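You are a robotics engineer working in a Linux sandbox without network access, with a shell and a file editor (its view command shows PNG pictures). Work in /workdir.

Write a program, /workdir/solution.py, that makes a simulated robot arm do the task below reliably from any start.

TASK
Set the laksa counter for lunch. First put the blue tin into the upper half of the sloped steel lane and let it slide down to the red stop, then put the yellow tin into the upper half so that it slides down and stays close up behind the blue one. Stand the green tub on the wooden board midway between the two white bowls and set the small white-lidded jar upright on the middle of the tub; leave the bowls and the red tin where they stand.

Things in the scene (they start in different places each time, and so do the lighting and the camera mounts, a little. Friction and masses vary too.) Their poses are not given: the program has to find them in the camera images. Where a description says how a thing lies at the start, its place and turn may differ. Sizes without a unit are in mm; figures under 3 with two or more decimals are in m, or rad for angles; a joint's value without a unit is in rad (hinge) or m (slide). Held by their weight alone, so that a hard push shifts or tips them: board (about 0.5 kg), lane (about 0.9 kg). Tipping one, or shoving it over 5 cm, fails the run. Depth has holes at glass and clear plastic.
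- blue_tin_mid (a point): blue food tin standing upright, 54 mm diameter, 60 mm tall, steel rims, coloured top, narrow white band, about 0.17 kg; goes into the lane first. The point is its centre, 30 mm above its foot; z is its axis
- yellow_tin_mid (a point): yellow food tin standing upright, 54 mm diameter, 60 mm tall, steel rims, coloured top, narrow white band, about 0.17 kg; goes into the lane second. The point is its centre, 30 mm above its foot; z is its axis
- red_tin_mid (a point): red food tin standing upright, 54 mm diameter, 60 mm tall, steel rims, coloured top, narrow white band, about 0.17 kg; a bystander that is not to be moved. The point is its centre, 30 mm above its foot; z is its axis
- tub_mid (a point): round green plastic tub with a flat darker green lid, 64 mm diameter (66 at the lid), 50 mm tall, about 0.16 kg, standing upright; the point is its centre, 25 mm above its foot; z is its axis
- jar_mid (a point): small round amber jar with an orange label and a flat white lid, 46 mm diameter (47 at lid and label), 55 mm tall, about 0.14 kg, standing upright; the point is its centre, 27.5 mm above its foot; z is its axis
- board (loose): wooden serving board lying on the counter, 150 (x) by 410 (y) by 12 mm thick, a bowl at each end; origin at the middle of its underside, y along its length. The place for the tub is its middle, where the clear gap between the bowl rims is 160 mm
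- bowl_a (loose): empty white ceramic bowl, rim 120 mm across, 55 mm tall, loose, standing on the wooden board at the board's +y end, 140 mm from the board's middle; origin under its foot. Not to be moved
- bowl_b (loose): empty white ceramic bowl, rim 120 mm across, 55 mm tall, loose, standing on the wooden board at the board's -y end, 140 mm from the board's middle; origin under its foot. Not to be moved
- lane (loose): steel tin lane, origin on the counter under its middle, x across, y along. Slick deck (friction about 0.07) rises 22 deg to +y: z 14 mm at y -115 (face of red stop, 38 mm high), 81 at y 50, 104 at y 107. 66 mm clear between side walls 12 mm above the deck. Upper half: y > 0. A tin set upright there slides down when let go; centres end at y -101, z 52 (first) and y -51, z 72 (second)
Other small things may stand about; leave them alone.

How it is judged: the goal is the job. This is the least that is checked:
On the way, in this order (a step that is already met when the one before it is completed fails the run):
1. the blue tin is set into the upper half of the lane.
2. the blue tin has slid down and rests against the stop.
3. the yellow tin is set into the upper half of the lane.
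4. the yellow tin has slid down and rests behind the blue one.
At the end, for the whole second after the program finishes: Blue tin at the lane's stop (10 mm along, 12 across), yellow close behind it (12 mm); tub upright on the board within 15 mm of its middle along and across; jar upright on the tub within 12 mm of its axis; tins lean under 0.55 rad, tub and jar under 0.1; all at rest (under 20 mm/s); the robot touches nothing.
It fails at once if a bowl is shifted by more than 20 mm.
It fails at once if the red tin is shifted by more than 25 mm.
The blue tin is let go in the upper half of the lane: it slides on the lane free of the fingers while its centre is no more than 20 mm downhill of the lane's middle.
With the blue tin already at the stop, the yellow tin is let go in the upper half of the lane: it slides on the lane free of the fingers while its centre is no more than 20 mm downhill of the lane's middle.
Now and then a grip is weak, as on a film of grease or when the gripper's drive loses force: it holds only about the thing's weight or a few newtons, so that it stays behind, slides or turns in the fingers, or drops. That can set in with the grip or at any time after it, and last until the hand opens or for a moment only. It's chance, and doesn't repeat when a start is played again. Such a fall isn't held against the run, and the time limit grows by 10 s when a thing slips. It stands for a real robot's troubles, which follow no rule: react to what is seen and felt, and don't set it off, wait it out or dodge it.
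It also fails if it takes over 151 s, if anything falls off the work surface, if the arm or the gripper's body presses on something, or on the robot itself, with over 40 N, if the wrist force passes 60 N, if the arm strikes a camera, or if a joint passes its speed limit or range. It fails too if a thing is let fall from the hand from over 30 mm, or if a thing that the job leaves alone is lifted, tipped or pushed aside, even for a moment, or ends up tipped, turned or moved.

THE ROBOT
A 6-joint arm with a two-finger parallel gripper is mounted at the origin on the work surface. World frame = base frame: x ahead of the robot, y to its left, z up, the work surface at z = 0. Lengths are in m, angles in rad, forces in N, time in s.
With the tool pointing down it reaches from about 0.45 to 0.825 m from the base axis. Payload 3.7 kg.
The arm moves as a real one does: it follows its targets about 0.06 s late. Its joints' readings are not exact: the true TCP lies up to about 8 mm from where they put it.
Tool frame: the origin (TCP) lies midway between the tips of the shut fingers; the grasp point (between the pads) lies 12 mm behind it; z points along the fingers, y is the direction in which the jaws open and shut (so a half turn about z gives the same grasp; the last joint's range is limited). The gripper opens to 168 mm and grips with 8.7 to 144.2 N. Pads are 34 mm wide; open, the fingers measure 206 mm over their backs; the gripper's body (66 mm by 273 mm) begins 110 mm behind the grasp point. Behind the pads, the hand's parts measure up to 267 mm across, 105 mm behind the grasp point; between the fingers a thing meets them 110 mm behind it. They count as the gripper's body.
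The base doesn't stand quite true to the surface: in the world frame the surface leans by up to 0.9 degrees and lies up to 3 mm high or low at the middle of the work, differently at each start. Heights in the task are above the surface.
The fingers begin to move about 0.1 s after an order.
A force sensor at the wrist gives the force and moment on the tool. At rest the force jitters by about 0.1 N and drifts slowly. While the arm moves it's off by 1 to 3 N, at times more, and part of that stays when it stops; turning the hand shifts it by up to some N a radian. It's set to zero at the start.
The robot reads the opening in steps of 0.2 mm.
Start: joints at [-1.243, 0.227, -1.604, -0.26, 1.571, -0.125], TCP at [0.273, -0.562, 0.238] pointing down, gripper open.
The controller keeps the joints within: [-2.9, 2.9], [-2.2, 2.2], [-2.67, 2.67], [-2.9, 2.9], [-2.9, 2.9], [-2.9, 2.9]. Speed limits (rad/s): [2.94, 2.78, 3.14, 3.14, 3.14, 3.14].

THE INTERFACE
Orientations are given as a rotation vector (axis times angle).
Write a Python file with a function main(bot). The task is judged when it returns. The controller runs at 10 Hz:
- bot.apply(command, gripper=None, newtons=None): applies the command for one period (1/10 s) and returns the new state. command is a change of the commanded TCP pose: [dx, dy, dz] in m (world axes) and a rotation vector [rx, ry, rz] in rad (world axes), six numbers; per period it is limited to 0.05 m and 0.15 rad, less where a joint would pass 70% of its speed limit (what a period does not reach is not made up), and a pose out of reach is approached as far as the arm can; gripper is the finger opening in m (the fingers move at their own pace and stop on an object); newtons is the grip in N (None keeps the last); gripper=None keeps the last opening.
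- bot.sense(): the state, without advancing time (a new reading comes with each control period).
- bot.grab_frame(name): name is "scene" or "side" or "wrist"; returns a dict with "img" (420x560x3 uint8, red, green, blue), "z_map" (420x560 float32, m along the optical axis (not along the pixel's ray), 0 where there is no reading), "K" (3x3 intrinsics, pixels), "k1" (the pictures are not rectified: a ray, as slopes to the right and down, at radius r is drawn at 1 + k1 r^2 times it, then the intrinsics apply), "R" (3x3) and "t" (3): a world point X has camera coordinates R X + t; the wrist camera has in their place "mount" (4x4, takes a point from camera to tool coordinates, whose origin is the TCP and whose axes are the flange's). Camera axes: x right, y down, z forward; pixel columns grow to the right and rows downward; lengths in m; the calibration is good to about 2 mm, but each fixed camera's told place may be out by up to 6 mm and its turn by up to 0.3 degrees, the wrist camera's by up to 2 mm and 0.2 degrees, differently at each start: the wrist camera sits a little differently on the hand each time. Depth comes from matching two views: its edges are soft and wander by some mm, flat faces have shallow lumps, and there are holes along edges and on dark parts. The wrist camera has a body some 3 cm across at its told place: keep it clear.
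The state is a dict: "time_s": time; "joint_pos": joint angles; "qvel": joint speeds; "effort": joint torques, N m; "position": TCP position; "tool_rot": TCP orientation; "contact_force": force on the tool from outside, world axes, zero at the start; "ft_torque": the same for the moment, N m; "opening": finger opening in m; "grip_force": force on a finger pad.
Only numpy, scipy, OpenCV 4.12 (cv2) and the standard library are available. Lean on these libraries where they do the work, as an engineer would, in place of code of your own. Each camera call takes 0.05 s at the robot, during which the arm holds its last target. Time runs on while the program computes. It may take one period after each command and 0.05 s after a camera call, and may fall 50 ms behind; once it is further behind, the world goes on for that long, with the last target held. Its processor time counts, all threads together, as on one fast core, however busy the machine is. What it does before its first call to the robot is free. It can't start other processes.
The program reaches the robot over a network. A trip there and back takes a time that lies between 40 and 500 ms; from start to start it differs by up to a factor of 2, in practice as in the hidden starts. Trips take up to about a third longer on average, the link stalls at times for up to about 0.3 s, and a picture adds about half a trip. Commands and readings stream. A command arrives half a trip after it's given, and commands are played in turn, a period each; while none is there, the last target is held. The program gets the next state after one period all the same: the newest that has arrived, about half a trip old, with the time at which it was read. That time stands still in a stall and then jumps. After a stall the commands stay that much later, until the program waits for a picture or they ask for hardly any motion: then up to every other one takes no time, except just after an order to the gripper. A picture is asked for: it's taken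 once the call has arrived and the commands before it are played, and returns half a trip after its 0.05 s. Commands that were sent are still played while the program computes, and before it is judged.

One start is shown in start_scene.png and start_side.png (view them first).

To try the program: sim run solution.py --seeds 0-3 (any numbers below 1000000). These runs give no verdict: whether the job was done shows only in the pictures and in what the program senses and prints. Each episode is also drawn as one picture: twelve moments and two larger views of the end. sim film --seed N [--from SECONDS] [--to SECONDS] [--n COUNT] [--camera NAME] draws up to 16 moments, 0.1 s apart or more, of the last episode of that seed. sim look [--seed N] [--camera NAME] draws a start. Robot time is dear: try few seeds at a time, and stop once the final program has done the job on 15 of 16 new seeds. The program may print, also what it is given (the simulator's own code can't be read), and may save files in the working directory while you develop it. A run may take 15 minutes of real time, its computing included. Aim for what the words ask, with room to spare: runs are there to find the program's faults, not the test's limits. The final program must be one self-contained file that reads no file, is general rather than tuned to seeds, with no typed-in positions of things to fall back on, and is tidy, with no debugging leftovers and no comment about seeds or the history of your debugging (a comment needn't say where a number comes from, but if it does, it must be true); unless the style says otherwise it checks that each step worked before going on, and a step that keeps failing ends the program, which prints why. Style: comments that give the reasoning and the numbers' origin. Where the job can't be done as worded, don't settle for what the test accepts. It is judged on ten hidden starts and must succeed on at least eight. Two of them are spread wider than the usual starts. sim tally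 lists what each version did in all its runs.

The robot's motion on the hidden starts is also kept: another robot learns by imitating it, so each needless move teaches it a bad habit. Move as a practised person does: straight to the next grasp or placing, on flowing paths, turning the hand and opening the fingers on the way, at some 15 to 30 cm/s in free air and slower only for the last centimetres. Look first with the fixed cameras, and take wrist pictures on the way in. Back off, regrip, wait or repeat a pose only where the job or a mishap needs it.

View /workdir/start_scene.png

View /workdir/start_side.png

```bash
cd /workdir; ls -la; sim --help; sim run --help; sim look --help; sim film --help; nproc; python3 -c "import numpy,scipy,cv2;print(numpy.__version__,scipy.__version__)"; python3 -c "import matplotlib"
```

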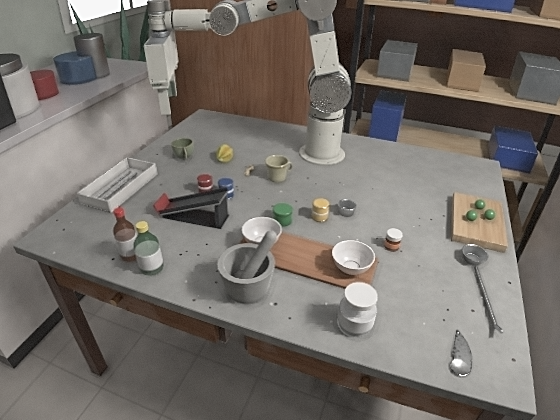

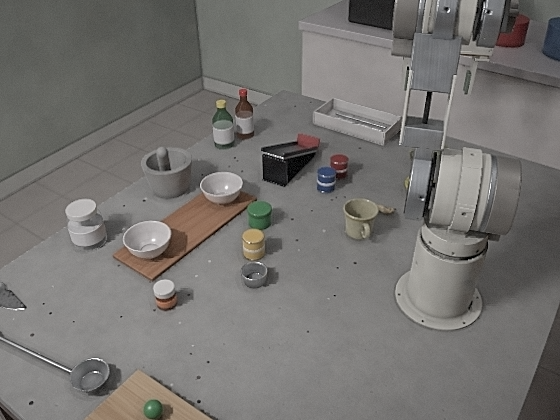

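```text
total 684
drwxr-xr-x  3 agent agent   4096 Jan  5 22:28 .
drwxr-xr-x 23 root  root    4096 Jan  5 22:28 ..
drwxr-xr-x  2 agent agent   4096 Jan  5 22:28 pics
-rw-r--r--  1 agent agent 350645 Jan  1  1970 start_scene.png
-rw-r--r--  1 agent agent 331869 Jan  1  1970 start_side.png
usage: sim [-h] {run,look,film,tally} ...

positional arguments:
  {run,look,film,tally}

options:
  -h, --help            show this help message and exit
usage: sim run [-h] [--seeds SEEDS] [--film] program

positional arguments:
  program

options:
  -h, --help     show this help message and exit
  --seeds SEEDS
  --film
usage: sim look [-h] [--seed SEED] [--camera CAMERA]

options:
  -h, --help       show this help message and exit
  --seed SEED
  --camera CAMERA
usage: sim film [-h] [--seed SEED] [--from START] [--to STOP] [--n N]
                [--camera CAMERA]

options:
  -h, --help       show this help message and exit
  --seed SEED
  --from START
  --to STOP
  --n N
  --camera CAMERA
4
2.3.5 1.16.1
Traceback (most recent call last):
  File "<string>", line 1, in <module>
    import matplotlib
ModuleNotFoundError: No module named 'matplotlib'
```

```bash
cd /workdir; mkdir -p data; cat > cap.py <<'E'
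import numpy as np, pickle, os, time
def main(bot):
    s=bot.sense(); print(s)
    d={'s':s}
    for n in ['scene','side','wrist']:
        d[n]=bot.grab_frame(n); print(n,bot.sense()['time_s'])
    k=len([f for f in os.listdir('/workdir/data') if f.startswith('start')])
    pickle.dump(d,open('/workdir/data/start%02d.pkl'%k,'wb'))
    print(k)
    if k==0:
        for n in ['scene','side','wrist']:
            print({a:b for a,b in d[n].items() if a not in('img','z_map')})
E
time sim run cap.py --seeds 0; sim look --seed 1; sim look --seed 2 --camera wrist; ls pics data
```

```text
seed 0: ran (2.35 s)
  peaks (forces smoothed over 0.04 s; joint_speed as a share of its limit): {'wrist_N': 0.04, 'joint_speed': 0.0}
  printed:
    {'time_s': 0.0, 'joint_pos': array([-1.24310545,  0.22662562, -1.60422145, -0.25952398,  1.57080242,
           -0.1251212 ]), 'qvel': array([ 0.00180295, -0.00096738, -0.00342079, -0.00169194, -0.00289761,
           -0.00018035]), 'effort': array([-1.56085311e-01, -4.96484422e+01,  3.70584427e+01, -8.83057565e+00,
           -2.56675589e-02,  1.88536170e-02]), 'position': array([ 0.27339143, -0.56186903,  0.23835574]), 'tool_rot': array([-2.66312470e+00,  1.66590804e+00,  6.35127587e-04]), 'contact_force': array([0., 0., 0.]), 'ft_torque': array([-5.25705618e-05, -7.39684600e-04,  4.47442907e-04]), 'grip_force': 0.0, 'opening': 0.168}
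    scene 0.25
    side 0.6
    wrist 0.95
    0
    {'K': array([[397.144832  ,   0.        , 278.92235782],
           [  0.        , 397.144832  , 206.75144641],
           [  0.        ,   0.        ,   1.        ]]), 'k1': -0.0956737293065652, 'R': array([[-0.35611053,  0.93431228,  0.0156798 ],
           [ 0.56111164,  0.22722379, -0.79594163],
           [-0.74722086, -0.27464508, -0.60517028]]), 't': array([ 0.17454004, -0.23056064,  1.71530167])}
    {'K': array([[533.07087967,   0.        , 274.37269068],
           [  0.        , 533.07087967, 207.8493294 ],
           [  0.        ,   0.        ,   1.        ]]), 'k1': -0.10338613511077653, 'R': array([[-0.79432665, -0.60740949,  0.00994406],
           [-0.35980281,  0.45720917, -0.81332756],
           [ 0.48947636, -0.64962566, -0.58172107]]), 't': array([0.38018703, 0.2257805 , 1.20722461])}
    {'K': array([[395.39127274,   0.        , 282.09367526],
           [  0.        , 395.39127274, 202.85780637],
           [  0.        ,   0.        ,   1.        ]]), 'k1': -0.1007035645114354, 'mount': array([[ 1.11429658e-03, -9.60639267e-01, -2.77796611e-01,
             9.56468174e-02],
           [ 9.99999379e-01,  1.08054595e-03,  2.74593028e-04,
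             2.13287991e-02],
           [ 3.63871586e-05, -2.77796745e-01,  9.60639874e-01,
            -2.20585212e-01],
           [ 0.00000000e+00,  0.00000000e+00,  0.00000000e+00,
             1.00000000e+00]])}
1 run
picture: /workdir/pics/look_1.png
picture: /workdir/pics/look_2.png
data:
start00.pkl

pics:
look_1.png
look_2.png

real	0m6.637s
user	0m0.054s
sys	0m0.004s
```

```bash
cd /workdir; sed -i 's/; print(s)//; s/; print(n,bot.sense().*//' cap.py; sim run cap.py --seeds 1-15 | grep -v peaks | tr '\n' ' '; ls data pics
```

View /workdir/pics/look_1.png

View /workdir/pics/look_2.png

```text
seed 1: ran (2.01 s)   printed:     1 seed 2: ran (2.42 s)   printed:     2 seed 3: ran (2.17 s)   printed:     3 seed 4: ran (2.34 s)   printed:     4 seed 5: ran (2.07 s)   printed:     5 seed 6: ran (2.31 s)   printed:     6 seed 7: ran (2.43 s)   printed:     7 seed 8: ran (2.44 s)   printed:     8 seed 9: ran (2.26 s)   printed:     9 seed 10: ran (2.37 s)   printed:     10 seed 11: ran (2.49 s)   printed:     11 seed 12: ran (2.48 s)   printed:     12 seed 13: ran (2.09 s)   printed:     13 seed 14: ran (2.06 s)   printed:     14 seed 15: ran (2.03 s)   printed:     15 15 run data:
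start00.pkl
start01.pkl
start02.pkl
start03.pkl
start04.pkl
start05.pkl
start06.pkl
start07.pkl
start08.pkl
start09.pkl
start10.pkl
start11.pkl
start12.pkl
start13.pkl
start14.pkl
start15.pkl

pics:
look_1.png
look_2.png
```

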